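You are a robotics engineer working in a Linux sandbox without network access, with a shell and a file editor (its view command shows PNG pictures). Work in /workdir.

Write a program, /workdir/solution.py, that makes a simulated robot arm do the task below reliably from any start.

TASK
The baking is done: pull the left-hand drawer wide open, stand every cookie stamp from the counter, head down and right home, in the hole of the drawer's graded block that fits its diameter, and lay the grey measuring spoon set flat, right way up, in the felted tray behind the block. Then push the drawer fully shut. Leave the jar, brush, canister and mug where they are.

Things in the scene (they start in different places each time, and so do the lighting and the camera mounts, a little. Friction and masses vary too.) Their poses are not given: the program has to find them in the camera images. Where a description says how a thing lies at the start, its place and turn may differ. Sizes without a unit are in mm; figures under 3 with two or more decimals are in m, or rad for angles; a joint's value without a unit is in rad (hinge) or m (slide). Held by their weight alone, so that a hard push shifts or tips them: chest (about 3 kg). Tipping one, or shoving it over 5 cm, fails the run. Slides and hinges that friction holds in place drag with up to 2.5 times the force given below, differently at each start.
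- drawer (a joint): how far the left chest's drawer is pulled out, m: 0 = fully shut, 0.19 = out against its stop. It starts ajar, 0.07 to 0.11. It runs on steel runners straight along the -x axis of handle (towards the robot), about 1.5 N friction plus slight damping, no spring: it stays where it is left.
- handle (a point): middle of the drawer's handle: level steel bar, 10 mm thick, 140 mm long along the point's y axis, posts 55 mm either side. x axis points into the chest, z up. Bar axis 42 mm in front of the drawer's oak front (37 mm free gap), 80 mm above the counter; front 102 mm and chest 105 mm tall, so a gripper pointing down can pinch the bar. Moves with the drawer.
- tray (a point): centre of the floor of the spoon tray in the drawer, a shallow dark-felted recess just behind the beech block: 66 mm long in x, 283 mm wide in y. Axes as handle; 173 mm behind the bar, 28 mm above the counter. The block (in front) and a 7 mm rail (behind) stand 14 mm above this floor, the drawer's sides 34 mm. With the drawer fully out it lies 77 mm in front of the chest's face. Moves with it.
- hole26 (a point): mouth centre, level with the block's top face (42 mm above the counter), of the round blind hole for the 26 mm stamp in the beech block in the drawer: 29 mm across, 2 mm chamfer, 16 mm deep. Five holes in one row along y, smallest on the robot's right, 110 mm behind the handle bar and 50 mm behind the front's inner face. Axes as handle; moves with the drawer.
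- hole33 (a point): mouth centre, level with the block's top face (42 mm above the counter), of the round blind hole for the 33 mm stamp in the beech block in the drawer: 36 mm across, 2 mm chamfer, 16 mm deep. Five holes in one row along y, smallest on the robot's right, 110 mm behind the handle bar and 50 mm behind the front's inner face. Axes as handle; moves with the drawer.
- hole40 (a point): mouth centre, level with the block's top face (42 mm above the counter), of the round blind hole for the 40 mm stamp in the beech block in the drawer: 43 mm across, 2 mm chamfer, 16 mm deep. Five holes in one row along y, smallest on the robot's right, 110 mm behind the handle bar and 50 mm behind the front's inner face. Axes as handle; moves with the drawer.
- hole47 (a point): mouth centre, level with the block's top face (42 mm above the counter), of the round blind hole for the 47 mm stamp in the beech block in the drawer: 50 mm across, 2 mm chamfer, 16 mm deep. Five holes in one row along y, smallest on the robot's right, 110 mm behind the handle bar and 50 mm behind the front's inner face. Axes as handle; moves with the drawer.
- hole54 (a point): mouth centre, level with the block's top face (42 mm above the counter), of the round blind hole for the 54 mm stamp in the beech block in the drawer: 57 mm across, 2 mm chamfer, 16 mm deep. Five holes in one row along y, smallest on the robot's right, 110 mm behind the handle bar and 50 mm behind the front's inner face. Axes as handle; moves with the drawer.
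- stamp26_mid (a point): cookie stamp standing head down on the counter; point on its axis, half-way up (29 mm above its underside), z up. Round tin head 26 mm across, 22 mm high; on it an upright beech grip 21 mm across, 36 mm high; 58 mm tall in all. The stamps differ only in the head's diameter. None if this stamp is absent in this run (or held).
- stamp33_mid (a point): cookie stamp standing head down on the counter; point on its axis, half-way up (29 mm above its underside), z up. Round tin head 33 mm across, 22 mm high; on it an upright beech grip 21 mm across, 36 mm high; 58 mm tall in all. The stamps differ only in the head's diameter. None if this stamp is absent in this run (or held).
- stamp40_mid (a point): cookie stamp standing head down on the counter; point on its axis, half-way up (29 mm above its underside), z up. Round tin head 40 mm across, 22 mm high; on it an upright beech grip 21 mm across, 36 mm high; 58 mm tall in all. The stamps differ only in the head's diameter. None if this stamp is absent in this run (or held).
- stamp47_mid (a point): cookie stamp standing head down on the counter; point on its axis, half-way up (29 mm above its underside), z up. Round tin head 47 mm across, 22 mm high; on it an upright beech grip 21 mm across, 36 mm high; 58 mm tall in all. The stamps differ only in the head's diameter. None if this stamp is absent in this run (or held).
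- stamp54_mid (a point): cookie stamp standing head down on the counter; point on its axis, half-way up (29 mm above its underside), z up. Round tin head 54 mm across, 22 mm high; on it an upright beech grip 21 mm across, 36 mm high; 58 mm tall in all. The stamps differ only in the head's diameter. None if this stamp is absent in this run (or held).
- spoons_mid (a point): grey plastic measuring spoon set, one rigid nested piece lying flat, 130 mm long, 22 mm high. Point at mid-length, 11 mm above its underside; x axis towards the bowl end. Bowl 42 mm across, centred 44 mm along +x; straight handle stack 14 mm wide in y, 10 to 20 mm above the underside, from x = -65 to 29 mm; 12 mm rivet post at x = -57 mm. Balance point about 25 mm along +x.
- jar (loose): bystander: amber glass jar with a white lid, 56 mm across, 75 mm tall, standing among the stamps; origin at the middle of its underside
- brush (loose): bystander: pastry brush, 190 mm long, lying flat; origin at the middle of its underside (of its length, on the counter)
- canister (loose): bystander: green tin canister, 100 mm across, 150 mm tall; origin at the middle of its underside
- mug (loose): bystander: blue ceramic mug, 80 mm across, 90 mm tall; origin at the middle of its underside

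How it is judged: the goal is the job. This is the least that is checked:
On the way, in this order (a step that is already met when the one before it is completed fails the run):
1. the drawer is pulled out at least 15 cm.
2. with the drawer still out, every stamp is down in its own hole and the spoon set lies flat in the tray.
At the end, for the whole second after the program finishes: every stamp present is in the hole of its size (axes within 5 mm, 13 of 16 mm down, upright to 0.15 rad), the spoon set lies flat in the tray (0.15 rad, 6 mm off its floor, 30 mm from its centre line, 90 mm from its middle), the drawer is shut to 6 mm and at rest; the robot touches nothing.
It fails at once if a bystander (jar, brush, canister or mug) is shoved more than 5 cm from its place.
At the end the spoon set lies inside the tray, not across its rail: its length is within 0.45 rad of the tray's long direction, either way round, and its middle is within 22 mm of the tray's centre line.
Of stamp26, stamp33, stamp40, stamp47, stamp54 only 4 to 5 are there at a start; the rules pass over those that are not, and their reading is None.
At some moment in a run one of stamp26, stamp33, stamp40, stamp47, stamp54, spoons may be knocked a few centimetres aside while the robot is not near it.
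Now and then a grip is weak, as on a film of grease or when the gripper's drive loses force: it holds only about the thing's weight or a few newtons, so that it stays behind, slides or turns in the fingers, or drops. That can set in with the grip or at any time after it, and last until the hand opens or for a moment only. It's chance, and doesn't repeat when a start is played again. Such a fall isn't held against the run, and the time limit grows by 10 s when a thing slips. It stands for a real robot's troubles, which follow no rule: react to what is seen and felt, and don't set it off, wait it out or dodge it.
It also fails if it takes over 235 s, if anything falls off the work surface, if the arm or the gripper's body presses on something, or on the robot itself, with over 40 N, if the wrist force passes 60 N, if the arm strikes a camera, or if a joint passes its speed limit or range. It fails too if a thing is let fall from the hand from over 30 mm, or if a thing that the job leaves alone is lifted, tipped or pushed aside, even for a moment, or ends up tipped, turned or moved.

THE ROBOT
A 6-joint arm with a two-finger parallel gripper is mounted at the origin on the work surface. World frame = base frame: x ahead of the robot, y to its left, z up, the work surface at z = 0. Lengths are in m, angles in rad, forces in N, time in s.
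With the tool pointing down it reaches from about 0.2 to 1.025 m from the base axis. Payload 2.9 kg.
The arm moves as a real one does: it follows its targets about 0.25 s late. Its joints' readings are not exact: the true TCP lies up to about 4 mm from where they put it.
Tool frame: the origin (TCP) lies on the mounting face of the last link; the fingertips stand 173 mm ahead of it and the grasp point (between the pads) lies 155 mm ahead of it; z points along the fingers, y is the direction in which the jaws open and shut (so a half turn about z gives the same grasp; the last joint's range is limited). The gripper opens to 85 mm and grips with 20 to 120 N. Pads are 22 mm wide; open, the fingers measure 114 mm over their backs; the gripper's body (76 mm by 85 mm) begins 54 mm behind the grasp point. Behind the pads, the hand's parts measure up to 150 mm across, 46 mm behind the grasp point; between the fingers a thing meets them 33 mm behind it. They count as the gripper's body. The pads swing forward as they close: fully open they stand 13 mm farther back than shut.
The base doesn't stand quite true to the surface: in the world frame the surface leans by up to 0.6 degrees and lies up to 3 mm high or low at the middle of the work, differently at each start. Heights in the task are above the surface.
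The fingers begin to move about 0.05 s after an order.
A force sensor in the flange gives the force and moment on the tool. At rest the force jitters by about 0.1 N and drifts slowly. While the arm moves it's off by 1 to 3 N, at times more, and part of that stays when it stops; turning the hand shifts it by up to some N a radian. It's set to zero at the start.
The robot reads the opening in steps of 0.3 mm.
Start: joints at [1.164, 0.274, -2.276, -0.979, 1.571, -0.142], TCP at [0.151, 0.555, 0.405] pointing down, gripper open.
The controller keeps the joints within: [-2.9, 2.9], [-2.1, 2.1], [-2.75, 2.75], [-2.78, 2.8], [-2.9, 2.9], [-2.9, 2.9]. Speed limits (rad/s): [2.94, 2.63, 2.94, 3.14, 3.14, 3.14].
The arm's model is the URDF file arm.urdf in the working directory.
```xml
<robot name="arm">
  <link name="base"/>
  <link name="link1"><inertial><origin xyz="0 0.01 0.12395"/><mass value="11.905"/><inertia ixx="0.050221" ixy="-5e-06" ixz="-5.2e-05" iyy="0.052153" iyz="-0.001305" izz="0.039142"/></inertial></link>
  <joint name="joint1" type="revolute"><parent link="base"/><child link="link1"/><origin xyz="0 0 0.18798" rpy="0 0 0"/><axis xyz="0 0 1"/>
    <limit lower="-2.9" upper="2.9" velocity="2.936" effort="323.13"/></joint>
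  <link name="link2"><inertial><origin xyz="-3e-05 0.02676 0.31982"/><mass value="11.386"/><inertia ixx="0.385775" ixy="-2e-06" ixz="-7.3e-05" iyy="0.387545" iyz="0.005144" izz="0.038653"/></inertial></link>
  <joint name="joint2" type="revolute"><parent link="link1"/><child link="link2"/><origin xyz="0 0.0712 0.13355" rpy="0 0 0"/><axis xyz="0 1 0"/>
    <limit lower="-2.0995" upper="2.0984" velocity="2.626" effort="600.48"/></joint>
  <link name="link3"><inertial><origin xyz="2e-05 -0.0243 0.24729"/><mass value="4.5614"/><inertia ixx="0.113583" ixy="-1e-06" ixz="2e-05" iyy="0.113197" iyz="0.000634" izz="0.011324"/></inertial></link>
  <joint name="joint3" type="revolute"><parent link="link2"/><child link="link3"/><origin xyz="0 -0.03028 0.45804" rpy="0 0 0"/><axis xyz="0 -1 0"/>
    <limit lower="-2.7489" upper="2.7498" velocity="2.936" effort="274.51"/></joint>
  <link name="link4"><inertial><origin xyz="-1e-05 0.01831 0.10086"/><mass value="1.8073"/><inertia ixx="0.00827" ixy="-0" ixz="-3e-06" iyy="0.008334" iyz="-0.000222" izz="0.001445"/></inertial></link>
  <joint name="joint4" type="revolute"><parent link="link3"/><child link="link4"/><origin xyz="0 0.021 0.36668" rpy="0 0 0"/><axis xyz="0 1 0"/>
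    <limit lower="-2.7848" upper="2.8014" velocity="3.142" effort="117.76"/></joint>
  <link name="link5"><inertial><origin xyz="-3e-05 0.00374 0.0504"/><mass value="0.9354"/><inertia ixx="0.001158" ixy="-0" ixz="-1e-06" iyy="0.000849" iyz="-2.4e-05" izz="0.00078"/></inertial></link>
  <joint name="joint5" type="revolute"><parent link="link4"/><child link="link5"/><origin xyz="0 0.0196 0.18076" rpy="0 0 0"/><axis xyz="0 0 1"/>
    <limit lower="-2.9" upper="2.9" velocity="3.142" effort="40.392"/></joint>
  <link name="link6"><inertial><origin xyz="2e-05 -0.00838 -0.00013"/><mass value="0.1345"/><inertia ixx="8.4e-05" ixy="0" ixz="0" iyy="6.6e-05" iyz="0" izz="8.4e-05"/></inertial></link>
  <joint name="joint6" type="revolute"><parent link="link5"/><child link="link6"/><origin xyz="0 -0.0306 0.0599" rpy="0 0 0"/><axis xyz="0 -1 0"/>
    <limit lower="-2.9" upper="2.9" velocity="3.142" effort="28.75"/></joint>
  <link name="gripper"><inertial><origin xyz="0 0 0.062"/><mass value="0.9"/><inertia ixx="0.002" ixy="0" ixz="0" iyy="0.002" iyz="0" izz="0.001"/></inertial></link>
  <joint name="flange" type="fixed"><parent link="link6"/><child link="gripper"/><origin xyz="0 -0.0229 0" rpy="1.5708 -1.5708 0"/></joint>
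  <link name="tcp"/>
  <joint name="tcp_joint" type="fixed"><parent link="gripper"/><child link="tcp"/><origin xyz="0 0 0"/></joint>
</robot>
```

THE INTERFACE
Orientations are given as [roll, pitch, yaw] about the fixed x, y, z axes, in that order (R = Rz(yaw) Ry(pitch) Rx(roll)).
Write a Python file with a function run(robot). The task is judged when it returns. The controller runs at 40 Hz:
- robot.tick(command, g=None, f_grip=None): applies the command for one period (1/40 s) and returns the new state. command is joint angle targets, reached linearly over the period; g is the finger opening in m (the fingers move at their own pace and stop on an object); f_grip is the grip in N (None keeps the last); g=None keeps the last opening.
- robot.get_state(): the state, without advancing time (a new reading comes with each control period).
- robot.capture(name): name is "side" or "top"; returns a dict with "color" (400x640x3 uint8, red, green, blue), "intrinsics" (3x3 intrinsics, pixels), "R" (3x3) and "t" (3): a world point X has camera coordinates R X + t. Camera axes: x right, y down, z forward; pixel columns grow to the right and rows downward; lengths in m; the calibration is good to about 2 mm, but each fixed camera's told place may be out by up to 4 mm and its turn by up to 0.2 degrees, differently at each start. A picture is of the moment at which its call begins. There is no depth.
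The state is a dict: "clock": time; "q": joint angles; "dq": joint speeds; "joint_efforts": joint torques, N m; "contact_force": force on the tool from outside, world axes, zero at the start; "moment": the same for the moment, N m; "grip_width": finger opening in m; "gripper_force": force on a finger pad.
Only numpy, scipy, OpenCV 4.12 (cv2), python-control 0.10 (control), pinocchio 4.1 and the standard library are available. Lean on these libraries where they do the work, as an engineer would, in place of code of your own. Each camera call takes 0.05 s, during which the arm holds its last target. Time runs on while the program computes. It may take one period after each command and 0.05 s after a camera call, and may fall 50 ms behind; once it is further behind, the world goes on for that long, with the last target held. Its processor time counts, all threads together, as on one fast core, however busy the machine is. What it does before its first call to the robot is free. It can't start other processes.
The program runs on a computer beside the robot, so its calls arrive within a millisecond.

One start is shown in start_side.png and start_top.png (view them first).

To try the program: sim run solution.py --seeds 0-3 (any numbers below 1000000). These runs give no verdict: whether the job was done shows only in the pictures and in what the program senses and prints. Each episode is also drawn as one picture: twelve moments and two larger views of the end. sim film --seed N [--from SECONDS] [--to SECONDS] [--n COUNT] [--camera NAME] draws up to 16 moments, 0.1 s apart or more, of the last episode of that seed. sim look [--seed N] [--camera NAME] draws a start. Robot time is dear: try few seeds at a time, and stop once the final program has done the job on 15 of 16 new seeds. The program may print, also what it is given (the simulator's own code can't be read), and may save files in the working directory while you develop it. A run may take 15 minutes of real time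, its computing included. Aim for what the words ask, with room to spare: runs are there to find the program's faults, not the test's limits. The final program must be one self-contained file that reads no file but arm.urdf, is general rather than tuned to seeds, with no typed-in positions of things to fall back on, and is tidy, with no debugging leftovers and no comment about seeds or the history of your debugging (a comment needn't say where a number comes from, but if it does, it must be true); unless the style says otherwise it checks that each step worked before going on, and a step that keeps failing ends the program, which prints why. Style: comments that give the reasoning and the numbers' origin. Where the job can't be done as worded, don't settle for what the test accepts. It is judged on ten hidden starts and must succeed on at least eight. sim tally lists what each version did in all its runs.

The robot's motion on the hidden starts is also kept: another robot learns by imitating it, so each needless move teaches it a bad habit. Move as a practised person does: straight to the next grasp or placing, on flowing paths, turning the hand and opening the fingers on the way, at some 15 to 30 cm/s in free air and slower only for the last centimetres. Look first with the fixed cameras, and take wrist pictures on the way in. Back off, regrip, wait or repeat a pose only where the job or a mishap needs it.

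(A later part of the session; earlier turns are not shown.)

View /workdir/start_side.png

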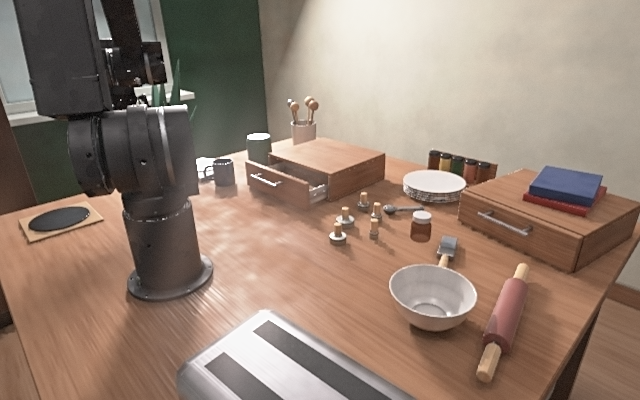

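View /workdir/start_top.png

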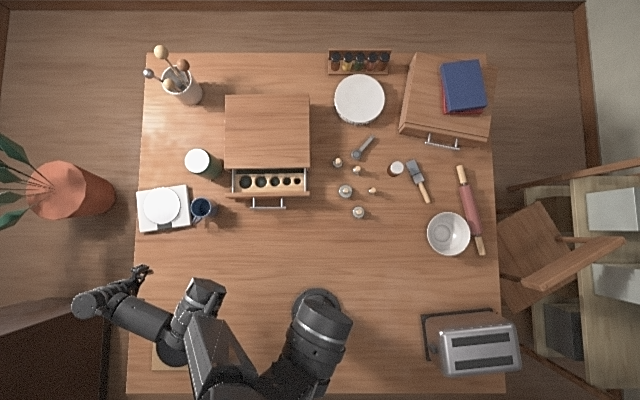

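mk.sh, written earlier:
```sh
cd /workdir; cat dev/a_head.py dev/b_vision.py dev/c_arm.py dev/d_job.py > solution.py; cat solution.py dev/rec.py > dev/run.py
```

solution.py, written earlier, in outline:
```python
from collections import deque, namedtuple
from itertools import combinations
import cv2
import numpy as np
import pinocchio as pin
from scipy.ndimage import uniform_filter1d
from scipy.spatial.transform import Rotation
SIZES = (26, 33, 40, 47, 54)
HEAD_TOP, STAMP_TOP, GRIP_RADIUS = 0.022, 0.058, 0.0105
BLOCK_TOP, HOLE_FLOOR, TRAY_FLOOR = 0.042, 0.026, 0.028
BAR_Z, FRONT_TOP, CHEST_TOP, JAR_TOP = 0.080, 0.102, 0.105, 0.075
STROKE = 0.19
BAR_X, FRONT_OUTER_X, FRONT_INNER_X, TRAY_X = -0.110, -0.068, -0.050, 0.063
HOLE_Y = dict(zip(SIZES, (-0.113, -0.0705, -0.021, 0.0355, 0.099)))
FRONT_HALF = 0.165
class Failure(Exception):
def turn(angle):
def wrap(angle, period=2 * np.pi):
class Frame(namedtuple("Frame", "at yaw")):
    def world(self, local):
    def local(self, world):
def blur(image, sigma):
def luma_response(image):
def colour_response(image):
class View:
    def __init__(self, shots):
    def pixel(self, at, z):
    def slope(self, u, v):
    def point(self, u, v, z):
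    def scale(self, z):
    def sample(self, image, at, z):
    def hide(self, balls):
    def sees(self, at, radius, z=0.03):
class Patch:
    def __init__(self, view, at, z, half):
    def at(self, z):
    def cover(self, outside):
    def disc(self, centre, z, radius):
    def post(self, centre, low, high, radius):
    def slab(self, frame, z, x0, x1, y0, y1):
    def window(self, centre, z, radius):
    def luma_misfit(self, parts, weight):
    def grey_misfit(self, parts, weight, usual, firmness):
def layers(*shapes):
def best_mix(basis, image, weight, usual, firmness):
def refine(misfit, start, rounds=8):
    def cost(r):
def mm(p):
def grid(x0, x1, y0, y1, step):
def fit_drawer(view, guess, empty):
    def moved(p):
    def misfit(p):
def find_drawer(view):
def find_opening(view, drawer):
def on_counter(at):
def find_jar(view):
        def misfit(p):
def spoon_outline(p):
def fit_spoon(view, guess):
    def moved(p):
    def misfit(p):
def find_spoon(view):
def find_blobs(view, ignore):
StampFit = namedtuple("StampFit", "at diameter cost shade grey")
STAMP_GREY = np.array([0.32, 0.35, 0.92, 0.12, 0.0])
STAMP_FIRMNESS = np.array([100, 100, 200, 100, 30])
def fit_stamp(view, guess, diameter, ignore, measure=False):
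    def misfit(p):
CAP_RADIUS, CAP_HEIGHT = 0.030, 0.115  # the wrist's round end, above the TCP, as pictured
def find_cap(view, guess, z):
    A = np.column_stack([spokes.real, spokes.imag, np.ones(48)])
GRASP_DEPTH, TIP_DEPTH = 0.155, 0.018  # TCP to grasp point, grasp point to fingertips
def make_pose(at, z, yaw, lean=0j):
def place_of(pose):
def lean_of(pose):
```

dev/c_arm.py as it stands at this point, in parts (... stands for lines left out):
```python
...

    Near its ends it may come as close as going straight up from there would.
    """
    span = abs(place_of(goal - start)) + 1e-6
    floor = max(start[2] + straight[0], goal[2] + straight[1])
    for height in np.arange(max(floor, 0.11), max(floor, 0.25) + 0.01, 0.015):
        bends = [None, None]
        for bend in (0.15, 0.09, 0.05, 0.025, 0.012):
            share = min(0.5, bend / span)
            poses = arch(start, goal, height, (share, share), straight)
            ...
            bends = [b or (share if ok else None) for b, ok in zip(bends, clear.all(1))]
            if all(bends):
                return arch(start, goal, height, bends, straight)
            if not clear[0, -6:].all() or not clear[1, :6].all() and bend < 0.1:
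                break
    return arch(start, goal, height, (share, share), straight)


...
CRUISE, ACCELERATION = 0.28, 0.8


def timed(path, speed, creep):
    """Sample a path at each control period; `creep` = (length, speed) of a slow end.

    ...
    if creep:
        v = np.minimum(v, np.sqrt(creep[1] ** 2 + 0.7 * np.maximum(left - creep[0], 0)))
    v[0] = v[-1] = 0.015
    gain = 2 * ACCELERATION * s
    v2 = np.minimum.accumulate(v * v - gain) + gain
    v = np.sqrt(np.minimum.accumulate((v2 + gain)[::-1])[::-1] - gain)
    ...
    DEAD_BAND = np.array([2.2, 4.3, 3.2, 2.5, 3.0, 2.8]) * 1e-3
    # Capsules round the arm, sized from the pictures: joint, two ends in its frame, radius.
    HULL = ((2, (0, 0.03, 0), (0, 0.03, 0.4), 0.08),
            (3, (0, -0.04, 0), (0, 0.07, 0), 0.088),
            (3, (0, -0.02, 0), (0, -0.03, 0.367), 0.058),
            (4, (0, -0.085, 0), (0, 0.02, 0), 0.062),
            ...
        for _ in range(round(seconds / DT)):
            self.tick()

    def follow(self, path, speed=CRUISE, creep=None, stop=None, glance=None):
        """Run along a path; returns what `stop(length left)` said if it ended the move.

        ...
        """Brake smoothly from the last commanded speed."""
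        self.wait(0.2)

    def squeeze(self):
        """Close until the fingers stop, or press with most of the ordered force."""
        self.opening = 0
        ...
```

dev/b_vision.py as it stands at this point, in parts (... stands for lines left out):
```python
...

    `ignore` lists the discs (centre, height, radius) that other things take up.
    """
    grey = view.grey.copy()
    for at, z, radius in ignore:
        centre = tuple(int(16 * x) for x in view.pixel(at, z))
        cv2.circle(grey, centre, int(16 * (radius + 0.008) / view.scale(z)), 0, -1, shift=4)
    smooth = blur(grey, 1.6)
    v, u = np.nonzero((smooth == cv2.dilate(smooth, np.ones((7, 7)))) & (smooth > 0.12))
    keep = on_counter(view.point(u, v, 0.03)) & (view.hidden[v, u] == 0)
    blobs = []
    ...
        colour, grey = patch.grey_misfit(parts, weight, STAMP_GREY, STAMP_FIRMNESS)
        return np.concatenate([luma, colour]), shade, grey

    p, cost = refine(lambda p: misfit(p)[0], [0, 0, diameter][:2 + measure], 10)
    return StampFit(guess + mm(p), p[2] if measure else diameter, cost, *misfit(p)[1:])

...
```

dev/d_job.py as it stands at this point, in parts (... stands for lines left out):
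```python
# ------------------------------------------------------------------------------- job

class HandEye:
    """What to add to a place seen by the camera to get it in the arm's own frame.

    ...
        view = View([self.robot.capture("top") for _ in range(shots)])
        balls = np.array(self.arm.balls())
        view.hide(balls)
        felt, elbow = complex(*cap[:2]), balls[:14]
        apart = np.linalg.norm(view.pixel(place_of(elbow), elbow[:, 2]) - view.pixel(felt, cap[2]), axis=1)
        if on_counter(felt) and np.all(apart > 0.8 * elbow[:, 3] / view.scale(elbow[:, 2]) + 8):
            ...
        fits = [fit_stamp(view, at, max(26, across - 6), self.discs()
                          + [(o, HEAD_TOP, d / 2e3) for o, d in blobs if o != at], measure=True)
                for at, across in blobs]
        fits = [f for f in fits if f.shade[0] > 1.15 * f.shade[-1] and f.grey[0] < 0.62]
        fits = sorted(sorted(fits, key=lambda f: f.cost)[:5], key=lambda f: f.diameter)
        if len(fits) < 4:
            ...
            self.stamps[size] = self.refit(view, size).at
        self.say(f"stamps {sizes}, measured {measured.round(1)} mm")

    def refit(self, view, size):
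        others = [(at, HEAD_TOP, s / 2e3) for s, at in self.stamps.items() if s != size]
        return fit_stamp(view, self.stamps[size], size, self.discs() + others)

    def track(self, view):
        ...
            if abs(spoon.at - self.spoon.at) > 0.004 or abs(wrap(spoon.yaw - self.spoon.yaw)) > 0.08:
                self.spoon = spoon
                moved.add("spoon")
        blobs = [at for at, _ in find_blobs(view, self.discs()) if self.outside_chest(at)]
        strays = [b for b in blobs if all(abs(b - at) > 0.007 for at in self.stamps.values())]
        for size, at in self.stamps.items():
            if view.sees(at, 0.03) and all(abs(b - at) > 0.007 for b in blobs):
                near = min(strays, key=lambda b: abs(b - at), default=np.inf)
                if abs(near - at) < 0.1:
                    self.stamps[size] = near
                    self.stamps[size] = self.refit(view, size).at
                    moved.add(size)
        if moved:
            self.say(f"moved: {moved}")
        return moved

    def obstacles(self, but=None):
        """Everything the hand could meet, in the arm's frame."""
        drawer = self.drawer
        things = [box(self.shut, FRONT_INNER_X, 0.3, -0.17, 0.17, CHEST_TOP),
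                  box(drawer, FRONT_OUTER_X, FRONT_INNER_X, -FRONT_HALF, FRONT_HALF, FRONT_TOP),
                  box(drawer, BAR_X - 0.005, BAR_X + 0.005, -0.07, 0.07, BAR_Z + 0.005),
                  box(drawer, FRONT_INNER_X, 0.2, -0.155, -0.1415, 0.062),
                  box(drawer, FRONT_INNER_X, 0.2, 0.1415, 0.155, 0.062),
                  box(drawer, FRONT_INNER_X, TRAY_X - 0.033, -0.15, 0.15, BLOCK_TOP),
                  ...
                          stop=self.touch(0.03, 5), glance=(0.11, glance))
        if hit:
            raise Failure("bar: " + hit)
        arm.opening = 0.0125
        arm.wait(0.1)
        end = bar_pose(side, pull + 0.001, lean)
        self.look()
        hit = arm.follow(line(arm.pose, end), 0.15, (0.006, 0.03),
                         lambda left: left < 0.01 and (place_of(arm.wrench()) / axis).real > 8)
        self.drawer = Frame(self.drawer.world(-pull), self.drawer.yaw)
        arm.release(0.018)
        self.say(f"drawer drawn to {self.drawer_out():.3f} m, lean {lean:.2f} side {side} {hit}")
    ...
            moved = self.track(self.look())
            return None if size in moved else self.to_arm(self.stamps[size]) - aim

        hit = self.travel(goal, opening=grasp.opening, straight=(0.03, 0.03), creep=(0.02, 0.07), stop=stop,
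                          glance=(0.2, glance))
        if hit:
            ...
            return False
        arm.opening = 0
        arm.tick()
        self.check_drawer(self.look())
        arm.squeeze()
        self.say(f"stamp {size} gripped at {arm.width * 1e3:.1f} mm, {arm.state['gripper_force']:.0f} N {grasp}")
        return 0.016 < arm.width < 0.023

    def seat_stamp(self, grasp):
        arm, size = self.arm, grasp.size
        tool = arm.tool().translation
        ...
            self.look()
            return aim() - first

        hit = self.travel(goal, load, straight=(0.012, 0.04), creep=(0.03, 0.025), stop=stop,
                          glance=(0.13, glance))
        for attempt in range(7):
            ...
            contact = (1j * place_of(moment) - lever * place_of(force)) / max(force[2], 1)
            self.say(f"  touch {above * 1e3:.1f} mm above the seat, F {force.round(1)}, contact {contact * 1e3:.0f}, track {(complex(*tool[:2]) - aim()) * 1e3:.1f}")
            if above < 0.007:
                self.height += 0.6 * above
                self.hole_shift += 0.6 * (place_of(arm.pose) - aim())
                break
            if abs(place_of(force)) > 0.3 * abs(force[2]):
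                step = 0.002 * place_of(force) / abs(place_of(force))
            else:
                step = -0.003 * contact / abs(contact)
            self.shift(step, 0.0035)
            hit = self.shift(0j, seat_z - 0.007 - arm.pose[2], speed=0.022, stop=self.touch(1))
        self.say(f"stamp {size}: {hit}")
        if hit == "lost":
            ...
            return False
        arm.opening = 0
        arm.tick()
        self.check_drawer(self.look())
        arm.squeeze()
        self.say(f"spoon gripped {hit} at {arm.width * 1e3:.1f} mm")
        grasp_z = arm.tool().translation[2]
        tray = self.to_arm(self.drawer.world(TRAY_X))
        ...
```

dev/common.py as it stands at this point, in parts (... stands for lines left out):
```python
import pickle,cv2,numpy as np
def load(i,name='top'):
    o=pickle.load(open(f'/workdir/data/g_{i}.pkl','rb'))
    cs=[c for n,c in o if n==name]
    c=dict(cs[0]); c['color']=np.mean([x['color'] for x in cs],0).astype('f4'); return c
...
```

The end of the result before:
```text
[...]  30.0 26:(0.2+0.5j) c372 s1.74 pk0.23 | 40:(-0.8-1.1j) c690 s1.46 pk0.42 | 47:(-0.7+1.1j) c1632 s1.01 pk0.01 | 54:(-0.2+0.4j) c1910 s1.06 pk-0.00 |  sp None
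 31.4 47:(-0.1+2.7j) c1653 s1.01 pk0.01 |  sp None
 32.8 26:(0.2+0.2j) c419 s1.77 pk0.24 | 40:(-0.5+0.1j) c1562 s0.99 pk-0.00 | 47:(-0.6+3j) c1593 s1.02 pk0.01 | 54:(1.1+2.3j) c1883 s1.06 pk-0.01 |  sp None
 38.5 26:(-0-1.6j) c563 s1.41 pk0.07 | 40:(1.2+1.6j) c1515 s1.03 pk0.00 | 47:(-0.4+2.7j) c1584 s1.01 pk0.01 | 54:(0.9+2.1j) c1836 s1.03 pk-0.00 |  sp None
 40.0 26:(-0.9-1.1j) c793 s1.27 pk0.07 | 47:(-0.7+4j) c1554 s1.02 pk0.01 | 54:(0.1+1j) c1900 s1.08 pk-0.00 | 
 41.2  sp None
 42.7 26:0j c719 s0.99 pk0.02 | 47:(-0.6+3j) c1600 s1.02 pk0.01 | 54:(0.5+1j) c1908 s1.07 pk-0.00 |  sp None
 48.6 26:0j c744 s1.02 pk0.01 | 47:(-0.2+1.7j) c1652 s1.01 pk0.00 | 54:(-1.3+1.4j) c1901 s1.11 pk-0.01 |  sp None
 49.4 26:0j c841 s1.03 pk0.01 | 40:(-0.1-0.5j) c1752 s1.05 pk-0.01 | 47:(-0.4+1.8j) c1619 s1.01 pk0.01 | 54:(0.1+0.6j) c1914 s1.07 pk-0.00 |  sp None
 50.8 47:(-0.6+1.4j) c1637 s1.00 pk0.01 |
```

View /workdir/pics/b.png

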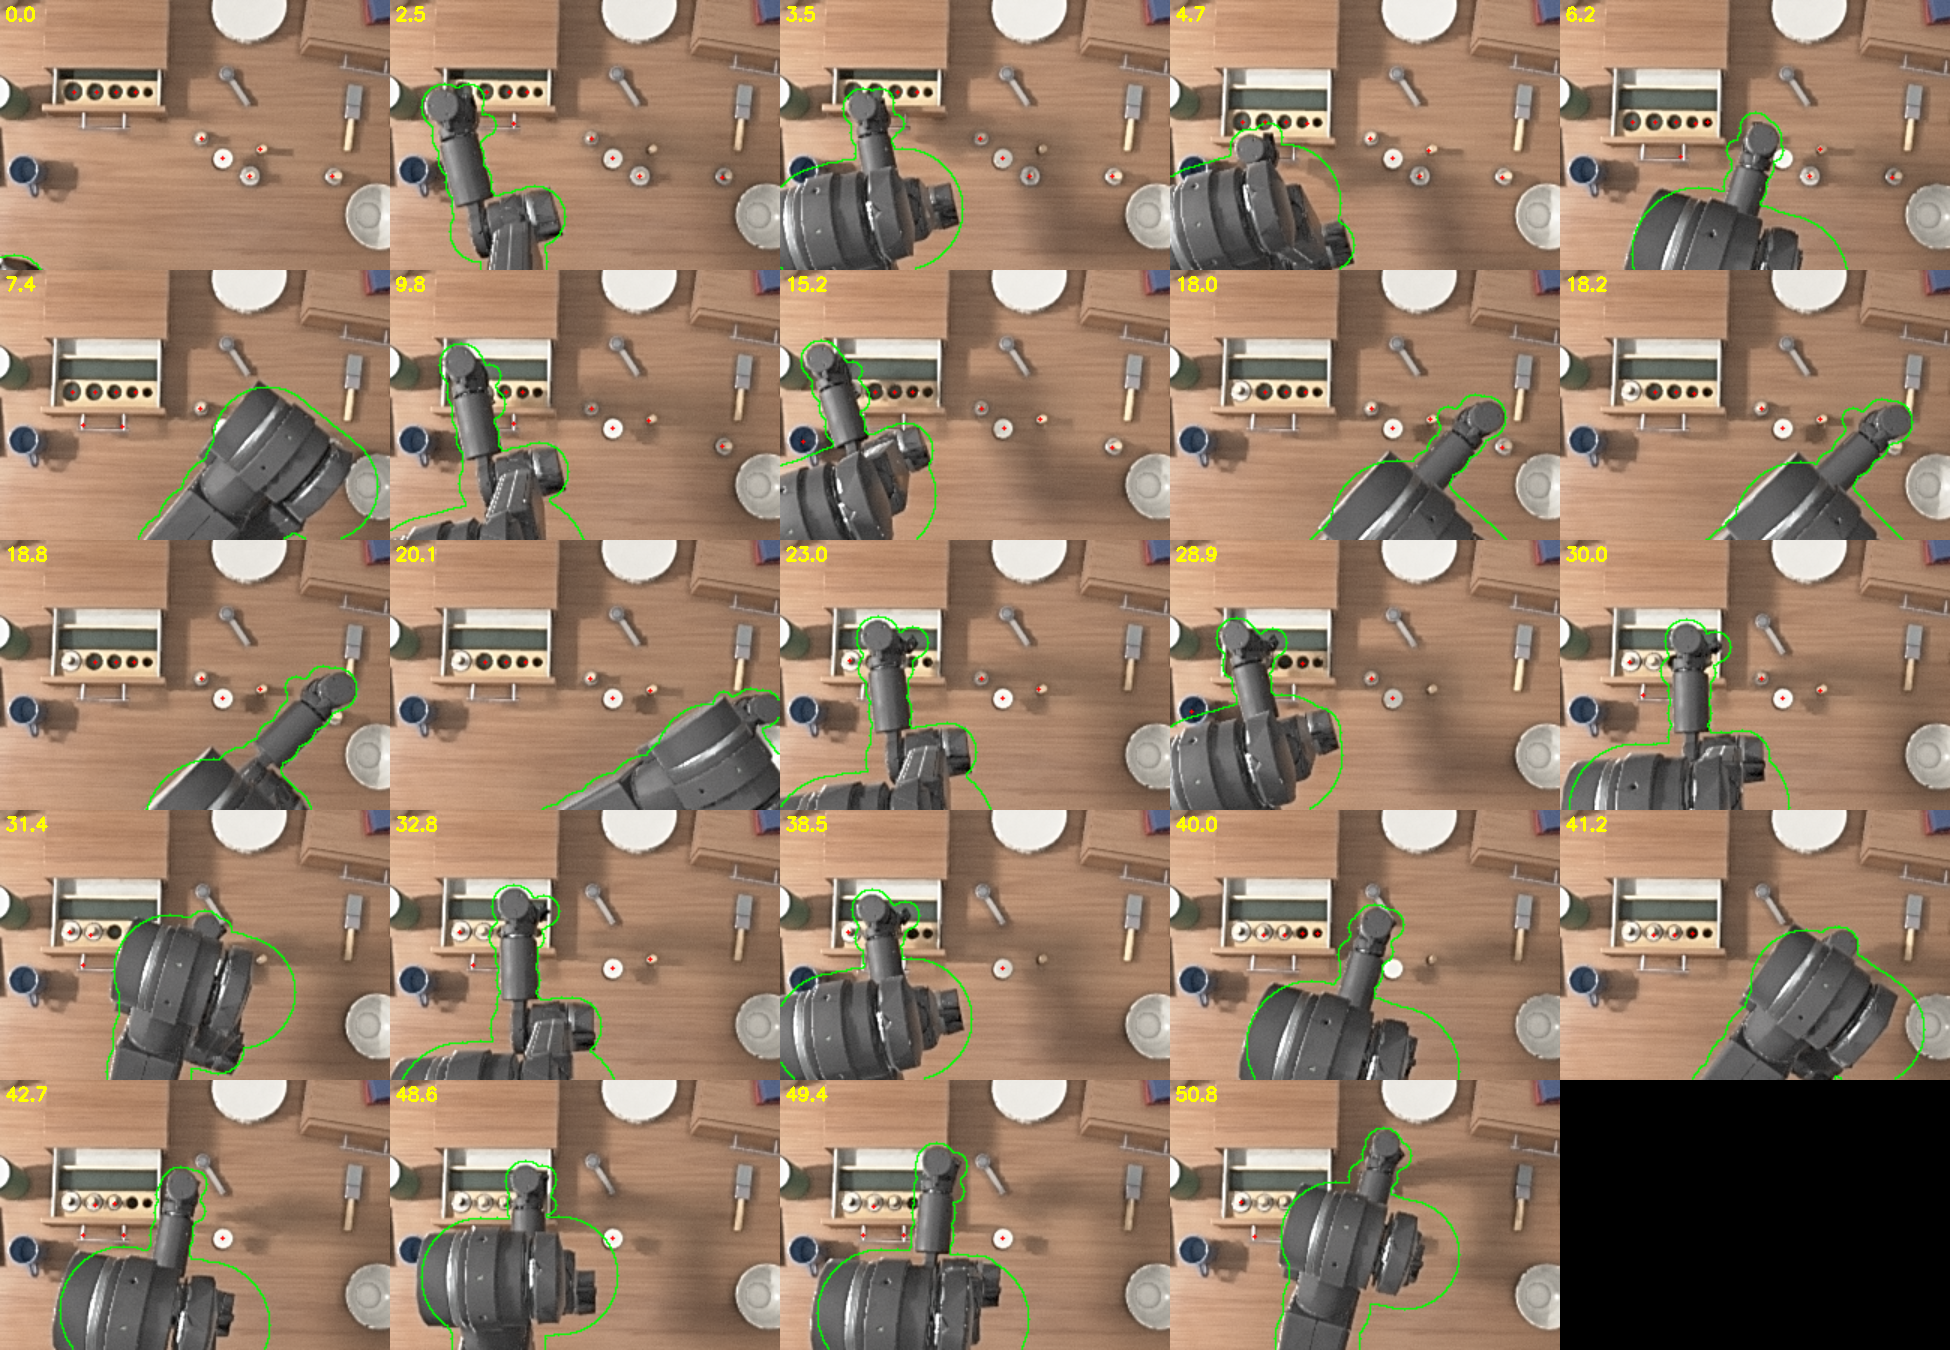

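```bash
cd /workdir; python3 - <<'E'
s=open('dev/c_arm.py').read()
s=s.replace("(3, (0, -0.04, 0), (0, 0.07, 0), 0.088)","(3, (0, -0.01, 0), (0, 0.075, 0), 0.09)")
s=s.replace('''    span = abs(place_of(goal - start)) + 1e-6
    floor = max(start[2] + straight[0], goal[2] + straight[1])
    for height in np.arange(max(floor, 0.11), max(floor, 0.25) + 0.01, 0.015):''','''    span = abs(place_of(goal - start)) + 1e-6
    floor = max(0.11, start[2], min(start[2] + straight[0], 0.14), goal[2] + straight[1])
    for height in np.arange(floor, max(floor, 0.25) + 0.01, 0.015):''')
s=s.replace("for bend in (0.15, 0.09","for bend in (0.25, 0.15, 0.09")
s=s.replace('''            if not clear[0, -6:].all() or not clear[1, :6].all() and bend < 0.1:
                break
''','''            if bend < 0.1 and not (clear[0, -6:].all() and clear[1, :6].all()):
                break  # too low on the way across
''')
s=s.replace("def timed(path, speed, creep):","def timed(path, speed, creep, acceleration):").replace("2 * ACCELERATION * s","2 * acceleration * s")
a=s.index("    def follow("); b=s.index("    def squeeze")
s=s[:a]+'''    def follow(self, path, speed=CRUISE, creep=None, stop=None, glance=None,
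               acceleration=ACCELERATION):
        """Run along a path; returns what `stop(length left)` said if it ended the move.

        `glance` = (length left, function) calls the function once on the way; the shift
        of the goal that it returns is blended in, and None calls the move off.
        """
        poses, left = timed(path, speed, creep, acceleration)
        k, periods, verdict = 0, 1, None
        while k < len(poses) and not verdict:
            self.tick(poses[k], periods)
            verdict, periods, rest = stop and stop(left[k]), 1, len(poses) - 1 - k
            if glance and left[k] <= glance[0] and rest > 3 and not verdict:
                shift, glance, periods = glance[1](), None, 3  # a picture takes two periods
                if shift is None:
                    verdict = "changed"
                else:
                    u = np.minimum(1, np.arange(1, rest + 1) / min(16, rest))
                    poses[k + 1:, :2] += np.outer(u * u * (3 - 2 * u), [shift.real, shift.imag])
            k += periods
        if verdict in ("changed", "lost"):  # nothing is in the way, so brake gently
            for at in k - 1 + np.cumsum(np.linspace(0.9, 0.1, 9)):
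                self.tick(np.array([np.interp(at, np.arange(len(poses)), p) for p in poses.T]))
        return verdict

'''+s[b:]
open('dev/c_arm.py','w').write(s)

s=open('dev/b_vision.py').read()
s=s.replace('''    grey = view.grey.copy()
''','''    # In shade the smallest stamp shows little grey, but its grip's end is still bright.
    luma = blur(view.plain, 1) + 1
    grey = view.grey + 0.6 * (luma / cv2.morphologyEx(luma, cv2.MORPH_OPEN, np.ones((9, 9))) - 1)
''').replace("(smooth > 0.12)","(smooth > 0.15)").replace("[:2 + measure], 10)","[:2 + measure], 10 if measure else 6)")
open('dev/b_vision.py','w').write(s)

s=open('dev/d_job.py').read()
a=s.index("        blobs = [at for at, _ in find_blobs(view"); b=s.index("        if moved:")
s=s[:a]+'''        for size, at in self.stamps.items():
            if not view.sees(at, 0.032):
                continue
            fit = self.refit(view, size)
            if not is_stamp(fit):
                strays = [b for b, _ in find_blobs(view, self.discs()) if self.outside_chest(b)
                          and abs(b - at) < 0.1
                          and all(abs(b - o) > 0.02 for s, o in self.stamps.items() if s != size)]
                fits = [self.refit(view, size, b) for b in strays]
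                fit = min(filter(is_stamp, fits), key=lambda f: f.cost, default=None)
            if fit is None:
                self.say(f"cannot see {size}")
            elif abs(fit.at - at) > 0.003:
                self.stamps[size] = fit.at
                moved.add(size)
            else:
                self.stamps[size] = at + 0.3 * (fit.at - at)
'''+s[b:]
s=s.replace("def refit(self, view, size):","def refit(self, view, size, guess=None):").replace("fit_stamp(view, self.stamps[size], size,","fit_stamp(view, guess or self.stamps[size], size,")
s=s.replace("fits = [f for f in fits if f.shade[0] > 1.15 * f.shade[-1] and f.grey[0] < 0.62]","fits = [f for f in fits if is_stamp(f)]")
s=s.replace("class HandEye:",'''def is_stamp(fit):
    return fit.shade[0] > 1.15 * fit.shade[-1] and fit.grey[0] < 0.7 and fit.cost < 1500


class HandEye:''')
s=s.replace("balls[:14]","balls[:12]")
s=s.replace(".real > 8)\n",".real > 8,\n                         acceleration=0.25)\n        arm.wait(0.1)\n        self.bar = complex(*arm.tool().translation[:2]) + axis * (arm.width / 2 - 0.005)\n")
s=s.replace("arm.opening = 0.0125","arm.opening = 0.0115")
s=s.replace("creep=(0.02, 0.07), stop=stop","creep=(0.008, 0.04), stop=stop")
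s=s.replace("creep=(0.03, 0.025)","creep=(0.031, 0.025)")
s=s.replace('''            self.shift(step, 0.0035)
''','''            self.shift(step, 0.004)
            arm.wait(0.15)
''')
s=s.replace('''                self.height += 0.6 * above
''','''                self.probe(aim(), grasp)
                self.height += 0.6 * above
''')
s=s.replace("        self.check_drawer(self.look())\n        arm.squeeze()\n        self.say(f\"stamp","        self.check_drawer(self.look())\n        self.say(f'bar {self.drawer.local(self.bar - self.to_arm(self.drawer.at) + self.drawer.at).real * 1e3 + 110:.1f} out {self.drawer_out():.4f} E {(self.to_arm(self.drawer.at) - self.drawer.at) * 1e3:.1f}')\n        arm.squeeze()\n        self.say(f\"stamp").replace("N {grasp}","N yaw {grasp.yaw:.2f} {grasp.hole_yaw:.2f} tilt {grasp.tilt} score {grasp.score:.1f}")
s=s.replace("    def seat_stamp(",'''    def probe(self, aim, grasp):
        arm = self.arm
        self.shift(0j, 0.006); arm.wait(0.2); p0 = arm.pose.copy(); c = 0j
        for d in (1j, 1):
            e = []
            for sg in (1, -1):
                F = arm.wrench(1, 4)[:3]
                h = self.shift(sg * d * 0.006, speed=0.008, stop=lambda l: (place_of(arm.wrench()[:3] - F) / (sg * d)).real < -1.3)
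                e.append(((complex(*arm.tool().translation[:2]) - aim + self.hole_shift) / d).real)
                p = arm.pose.copy(); p[:2] -= np.array([(sg * d).real, (sg * d).imag]) * 0.0025
                arm.follow(line(arm.pose, p)); arm.wait(0.25)
            c += d * (e[0] + e[1]) / 2; print('      span %.1f' % ((e[0] - e[1]) * 1e3), end='')
            m = (((aim - self.hole_shift - place_of(arm.pose)) / d).real + (e[0] + e[1]) / 2) * d
            self.shift(m); arm.wait(0.2)
        print(f"  PROBE {grasp.size} {c * 1e3:.1f}")
        self.shift(0j, -0.005)

    def seat_stamp(''')
open('dev/d_job.py','w').write(s)
E
sh dev/mk.sh; cat > dev/st.py <<'E'
import sys,pickle,glob,time; sys.path.insert(0,'.')
from solution import *
for i in range(24):
    o=[c for n,c in pickle.load(open(f'data/g_{i}.pkl','rb')) if n=='top']
    class R:
        k=0
        def get_state(s): return dict(q=np.array([1.164,0.274,-2.276,-0.979,1.571,-0.142]),clock=i)
        def capture(s,n): s.k+=1; return o[s.k-1]
    J=Job(R()); 
    if len(sys.argv)>1: print('       ',np.round(J.spoon.at,3),'%.2f %.3f'%(J.spoon.yaw,J.drawer_out()))
E
python3 dev/st.py 1;  sim run dev/run.py --seeds 3,21,1 
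```

```text
  0.0 s  stamps (26, 33, 40, 47, 54), measured [21.5 34.6 41.1 48.  53.8] mm
        (0.658-0.162j) 3.72 0.090
  1.0 s  stamps (26, 33, 40, 47, 54), measured [25.8 33.8 40.4 48.7 54.7] mm
        (0.59-0.183j) 3.29 0.091
  2.0 s  stamps (26, 33, 47, 54), measured [23.  33.5 47.7 54.8] mm
        (0.677-0.104j) 4.64 0.079
  3.0 s  stamps (26, 40, 47, 54), measured [22.6 41.  46.9 55.3] mm
        (0.647-0.148j) 0.60 0.097
  4.0 s  stamps (33, 40, 47, 54), measured [30.8 41.9 48.6 54.9] mm
        (0.54-0.061j) 3.98 0.103
  5.0 s  stamps (26, 33, 47, 54), measured [23.5 33.8 48.7 56.6] mm
        (0.625-0.185j) 5.85 0.071
  6.0 s  stamps (26, 33, 40, 47, 54), measured [26.  34.  39.5 47.2 54.8] mm
        (0.665-0.194j) 0.39 0.096
  7.0 s  stamps (26, 33, 40, 47, 54), measured [22.9 35.3 41.8 48.7 56.8] mm
        (0.638-0.045j) 4.14 0.100
  8.0 s  stamps (33, 40, 47, 54), measured [32.6 42.3 48.  55.1] mm
        (0.622-0.111j) 4.40 0.073
  9.0 s  stamps (26, 33, 40, 54), measured [24.3 32.5 40.1 54.8] mm
        (0.675-0.194j) 2.35 0.069
 10.0 s  stamps (26, 33, 40, 54), measured [22.9 32.6 41.5 55. ] mm
        (0.658-0.174j) 0.88 0.085
 11.0 s  stamps (26, 33, 47, 54), measured [26.9 31.7 47.1 54.3] mm
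        (0.669-0.152j) 6.06 0.105
 12.0 s  stamps (26, 33, 40, 47, 54), measured [25.4 33.5 41.3 48.3 55.4] mm
        (0.671-0.125j) 1.58 0.103
 13.0 s  stamps (26, 33, 40, 54), measured [25.3 34.5 40.7 53.9] mm
        (0.638-0.16j) 0.36 0.106
 14.0 s  stamps (26, 40, 47, 54), measured [25.8 41.4 49.9 56. ] mm
        (0.701-0.085j) 2.36 0.085
 15.0 s  stamps (26, 33, 40, 47), measured [24.8 32.  40.3 46.7] mm
        (0.63-0.209j) 0.56 0.086
 16.0 s  stamps (26, 40, 47, 54), measured [26.7 42.4 48.5 54.8] mm
        (0.679-0.121j) 2.04 0.072
 17.0 s  stamps (26, 40, 47, 54), measured [22.4 41.7 49.  54.9] mm
        (0.617-0.158j) 2.47 0.098
 18.0 s  stamps (26, 33, 40, 54), measured [25.6 34.6 41.5 55.1] mm
        (0.687-0.17j) 5.19 0.086
 19.0 s  stamps (26, 33, 40, 47), measured [24.8 33.8 41.1 49.2] mm
        (0.672-0.252j) 4.94 0.080
 20.0 s  stamps (33, 40, 47, 54), measured [34.7 41.2 48.2 54.7] mm
        (0.649-0.081j) 1.56 0.097
 21.0 s  stamps (26, 40, 47, 54), measured [29.3 38.  44.4 54. ] mm
        (0.625-0.348j) 1.27 0.107
 22.0 s  stamps (26, 33, 40, 54), measured [26.9 32.6 42.4 55.9] mm
        (0.675-0.068j) 1.76 0.073
 23.0 s  stamps (26, 40, 47, 54), measured [24.9 40.2 48.7 55.5] mm
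        (0.689-0.078j) 0.46 0.097
seed 3: ran (66.38 s, 0.43 s of it while the program computed)
  peaks (forces smoothed over 0.04 s; joint_speed as a share of its limit): {'wrist_N': 18.38, 'joint_speed': 0.51}
  printed:
      0.0 s  stamps (26, 40, 47, 54), measured [23.  40.9 47.  55.2] mm
      5.0 s  drawer drawn to 0.186 m, lean 0.00 side 0 False
      7.7 s  bar -1.7 out 0.1842 E -1.3+1.6j
      7.9 s  stamp 54 gripped at 19.2 mm, 39 N yaw 0.27 0.80 tilt -0.06 score 0.9
     11.3 s    touch 14.6 mm above the seat, F [-2.9  1.9 11.3], contact 18+28j, track -0.0+1.0j
     12.1 s    touch 16.0 mm above the seat, F [-1.6 -2.7  7.4], contact -14+27j, track -1.8+0.2j
     13.0 s    touch 13.6 mm above the seat, F [ 2.  -0.2  7.2], contact -29+18j, track -3.0-2.0j
     13.7 s    touch 17.8 mm above the seat, F [ 0.   0.9 -3.9], contact 93-52j, track -0.6-2.1j
     14.7 s    touch 14.1 mm above the seat, F [-1.  -0.7  9. ], contact -10+34j, track -2.8-0.9j
     15.5 s    touch 13.5 mm above the seat, F [-0.5  0.7  0.8], contact -139-32j, track -3.7-3.4j
     16.1 s    touch 17.8 mm above the seat, F [-0.1  1.  -1.1], contact 69+13j, track -3.7-2.3j
     17.0 s  stamp 54: touch
     21.1 s  bar -1.7 out 0.1837 E -1.9+1.6j
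     21.4 s  stamp 47 gripped at 19.2 mm, 39 N yaw -0.77 -0.77 tilt 0 score 0.9
     25.3 s    touch 14.7 mm above the seat, F [-2.5 -0.2  8.9], contact -5+23j, track -0.4+0.7j
     26.1 s    touch 16.5 mm above the seat, F [-2.   0.8  8.9], contact 12-24j, track 1.1-4.6j
     27.0 s    touch 14.9 mm above the seat, F [-2. -1.  9.], contact -7+17j, track -1.6+0.1j
     28.5 s    touch 0.6 mm above the seat, F [-1.6 -0.4 10. ], contact 13-16j, track 0.9-2.7j
          span 2.9      span 3.8  PROBE 47 1.2-2.1j
     33.4 s  stamp 47: touch
     33.5 s  moved: {'spoon'}
     36.0 s  bar -1.9 out 0.1834 E -2.0+1.5j
     36.2 s  stamp 40 gripped at 19.5 mm, 40 N yaw -0.77 -0.77 tilt 0 score 0.1
     38.7 s    touch 13.2 mm above the seat, F [-1.1  0.7  9.2], contact 13+11j, track 0.6+0.5j
     39.8 s    touch 7.0 mm above the seat, F [ 1.1 -2.8  0.3], contact 122+44j, track -2.5-2.6j
          span 6.5      span 2.9  PROBE 40 -2.9-3.0j
     45.0 s  stamp 40: touch
     47.9 s  bar -0.1 out 0.1851 E -2.1+1.5j
     48.1 s  stamp 26 gripped at 19.2 mm, 40 N yaw -0.77 0.54 tilt -0.06 score 2.4
     51.6 s    touch -5.9 mm above the seat, F [-2.   1.5  7.7], contact -1-2j, track -0.1+0.0j
          span 2.4      span 2.8  PROBE 26 -1.7-1.5j
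     56.5 s  stamp 26: touch
     59.4 s  spoon gripped None at 12.6 mm
     62.1 s  spoon touch -0.0006
     64.6 s  shut knock
    rec 545472
seed 21: ran (63.78 s, 0.15 s of it while the program computed)
  peaks (forces smoothed over 0.04 s; joint_speed as a share of its limit): {'wrist_N': 14.65, 'joint_speed': 0.47}
  printed:
      0.0 s  stamps (26, 40, 47, 54), measured [29.3 38.  44.4 54. ] mm
      5.0 s  drawer drawn to 0.186 m, lean 0.00 side 0 False
      8.0 s  bar -2.4 out 0.1836 E -3.3-5.0j
      8.2 s  stamp 54 gripped at 19.8 mm, 40 N yaw -0.05 0.74 tilt -0.12 score 1.4
     12.2 s    touch 8.0 mm above the seat, F [-2.5  0.7 12.5], contact 7+24j, track 0.7+0.4j
     13.2 s    touch 7.1 mm above the seat, F [-0.3 -1.6 11.8], contact 5+8j, track -0.3-4.9j
     13.9 s    touch 8.9 mm above the seat, F [-1.4  1.1  7.9], contact -17-2j, track -3.0-5.9j
     14.9 s    touch 6.6 mm above the seat, F [-1.6 -0.2 12.4], contact 6+1j, track 0.6-5.0j
          span 7.6      span 7.2  PROBE 54 2.2-3.3j
     21.2 s  stamp 54: touch
     25.3 s  bar -3.7 out 0.1815 E -4.1-4.9j
     25.5 s  stamp 47 gripped at 19.5 mm, 39 N yaw -1.09 -1.09 tilt 0 score 0.9
     29.8 s  stamp 47: None
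     33.4 s  bar -3.6 out 0.1812 E -4.4-4.8j
     33.6 s  stamp 40 gripped at 19.5 mm, 40 N yaw -1.09 -1.09 tilt 0 score 0.0
     37.9 s  stamp 40: None
     40.4 s  bar -3.1 out 0.1813 E -4.8-4.5j
     40.6 s  stamp 26 gripped at 19.5 mm, 40 N yaw -0.83 -0.57 tilt 0 score 2.4
     43.1 s    touch 7.6 mm above the seat, F [-1.6  0.2  8.8], contact 18+2j, track 0.5-0.0j
     44.0 s    touch 7.3 mm above the seat, F [-0.1 -1.3  8.6], contact 18-5j, track -3.6-2.9j
     44.9 s    touch 7.6 mm above the seat, F [ 0.6 -0.1  7.5], contact 8-1j, track -7.3+0.9j
     45.8 s    touch 7.4 mm above the seat, F [-0.1  0.4  7.4], contact -3-10j, track -9.8+1.1j
     46.6 s    touch 7.0 mm above the seat, F [ 0.3 -0.8  6.6], contact -1+7j, track -7.8+3.6j
          span 7.4      span 6.7  PROBE 26 -5.2+3.5j
     53.0 s  stamp 26: touch
     56.2 s  spoon gripped None at 12.9 mm
     59.5 s  spoon None -0.0063
     62.0 s  shut knock
    rec 851361
seed 1: ran (68.12 s, 0.39 s of it while the program computed)
  peaks (forces smoothed over 0.04 s; joint_speed as a share of its limit): {'wrist_N': 14.1, 'joint_speed': 0.55}
  printed:
      0.0 s  stamps (26, 33, 40, 47, 54), measured [21.7 34.5 41.1 48.  53.8] mm
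      5.4 s  drawer drawn to 0.186 m, lean 0.03 side 0 False
      7.2 s  moved: {26}
      8.4 s  bar -3.9 out 0.1837 E 4.2-6.5j
      8.7 s  stamp 54 gripped at 19.5 mm, 40 N yaw -0.73 -0.73 tilt 0 score 0.5
     13.2 s    touch -6.3 mm above the seat, F [-2.6 -0.8 12. ], contact 24-10j, track 0.5+0.4j
          span 2.8      span 3.6  PROBE 54 0.5+1.6j
     18.5 s  stamp 54: touch
     21.1 s  bar -5.0 out 0.1822 E 3.9-6.7j
     21.3 s  stamp 47 gripped at 19.5 mm, 40 N yaw -0.47 -0.73 tilt 0 score 0.4
     24.0 s    touch 13.7 mm above the seat, F [-0.8  1.7  9.7], contact 14-10j, track 0.4+0.6j
     24.8 s    touch 15.0 mm above the seat, F [-0.7 -1.9  8.9], contact -1+11j, track -2.4+0.1j
     26.3 s    touch 0.4 mm above the seat, F [-1.   0.4  8.3], contact -18-18j, track -1.7-1.7j
          span 2.3      span 2.8  PROBE 47 -1.6-0.6j
     30.6 s  stamp 47: touch
     33.5 s  bar -6.9 out 0.1802 E 3.8-6.9j
     33.8 s  stamp 40 gripped at 19.5 mm, 40 N yaw -1.00 -1.00 tilt 0 score 0.1
     37.0 s    touch 0.3 mm above the seat, F [-2.8 -1.2 10.8], contact 16-2j, track 0.2+0.0j
          span 2.3      span 2.6  PROBE 40 -0.2+0.4j
     42.2 s  stamp 40: touch
     45.1 s  bar -8.9 out 0.1784 E 3.9-6.9j
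     45.4 s  stamp 33 gripped at 19.5 mm, 40 N yaw -1.00 -0.73 tilt 0 score 0.3
     48.7 s    touch 1.5 mm above the seat, F [-2.8 -0.9  9.5], contact 26+3j, track 0.2-0.0j
          span 2.5      span 3.6  PROBE 33 -0.9+1.1j
     53.5 s  stamp 33: touch
     55.7 s  bar -8.9 out 0.1782 E 3.8-6.8j
     55.9 s  stamp 26 gripped at 19.5 mm, 41 N yaw -1.78 -2.57 tilt 0.06 score 3.2
     58.2 s    touch 13.2 mm above the seat, F [-1.3 -0.4  7.6], contact 7+22j, track 1.2+0.5j
     59.2 s    touch 8.0 mm above the seat, F [ 0.8  0.6 -0.3], contact 64+28j, track -2.2-4.4j
     60.0 s    touch 14.7 mm above the seat, F [-0.2 -2.4  9.4], contact 3+22j, track 2.4-2.0j
     60.8 s    touch 14.2 mm above the seat, F [0.2 1.7 7.7], contact 6-11j, track -0.9-6.3j
     61.6 s    touch 12.5 mm above the seat, F [ 1.1 -0.9  5.7], contact -23+14j, track -3.9-1.9j
     62.3 s    touch 17.3 mm above the seat, F [ 0.4  0.1 -6.1], contact 190-129j, track 0.4-4.0j
     63.3 s    touch 12.0 mm above the seat, F [-0.4 -1.2  6.9], contact -20+7j, track -3.9-1.2j
     63.7 s  stamp 26: touch
     66.3 s  shut knock
    rec 654885
seed 1 drawn, picture: /workdir/pics/film_29_1.png
seed 3 drawn, picture: /workdir/pics/film_29_3.png
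seed 21 drawn, picture: /workdir/pics/film_29_21.png
3 run
```

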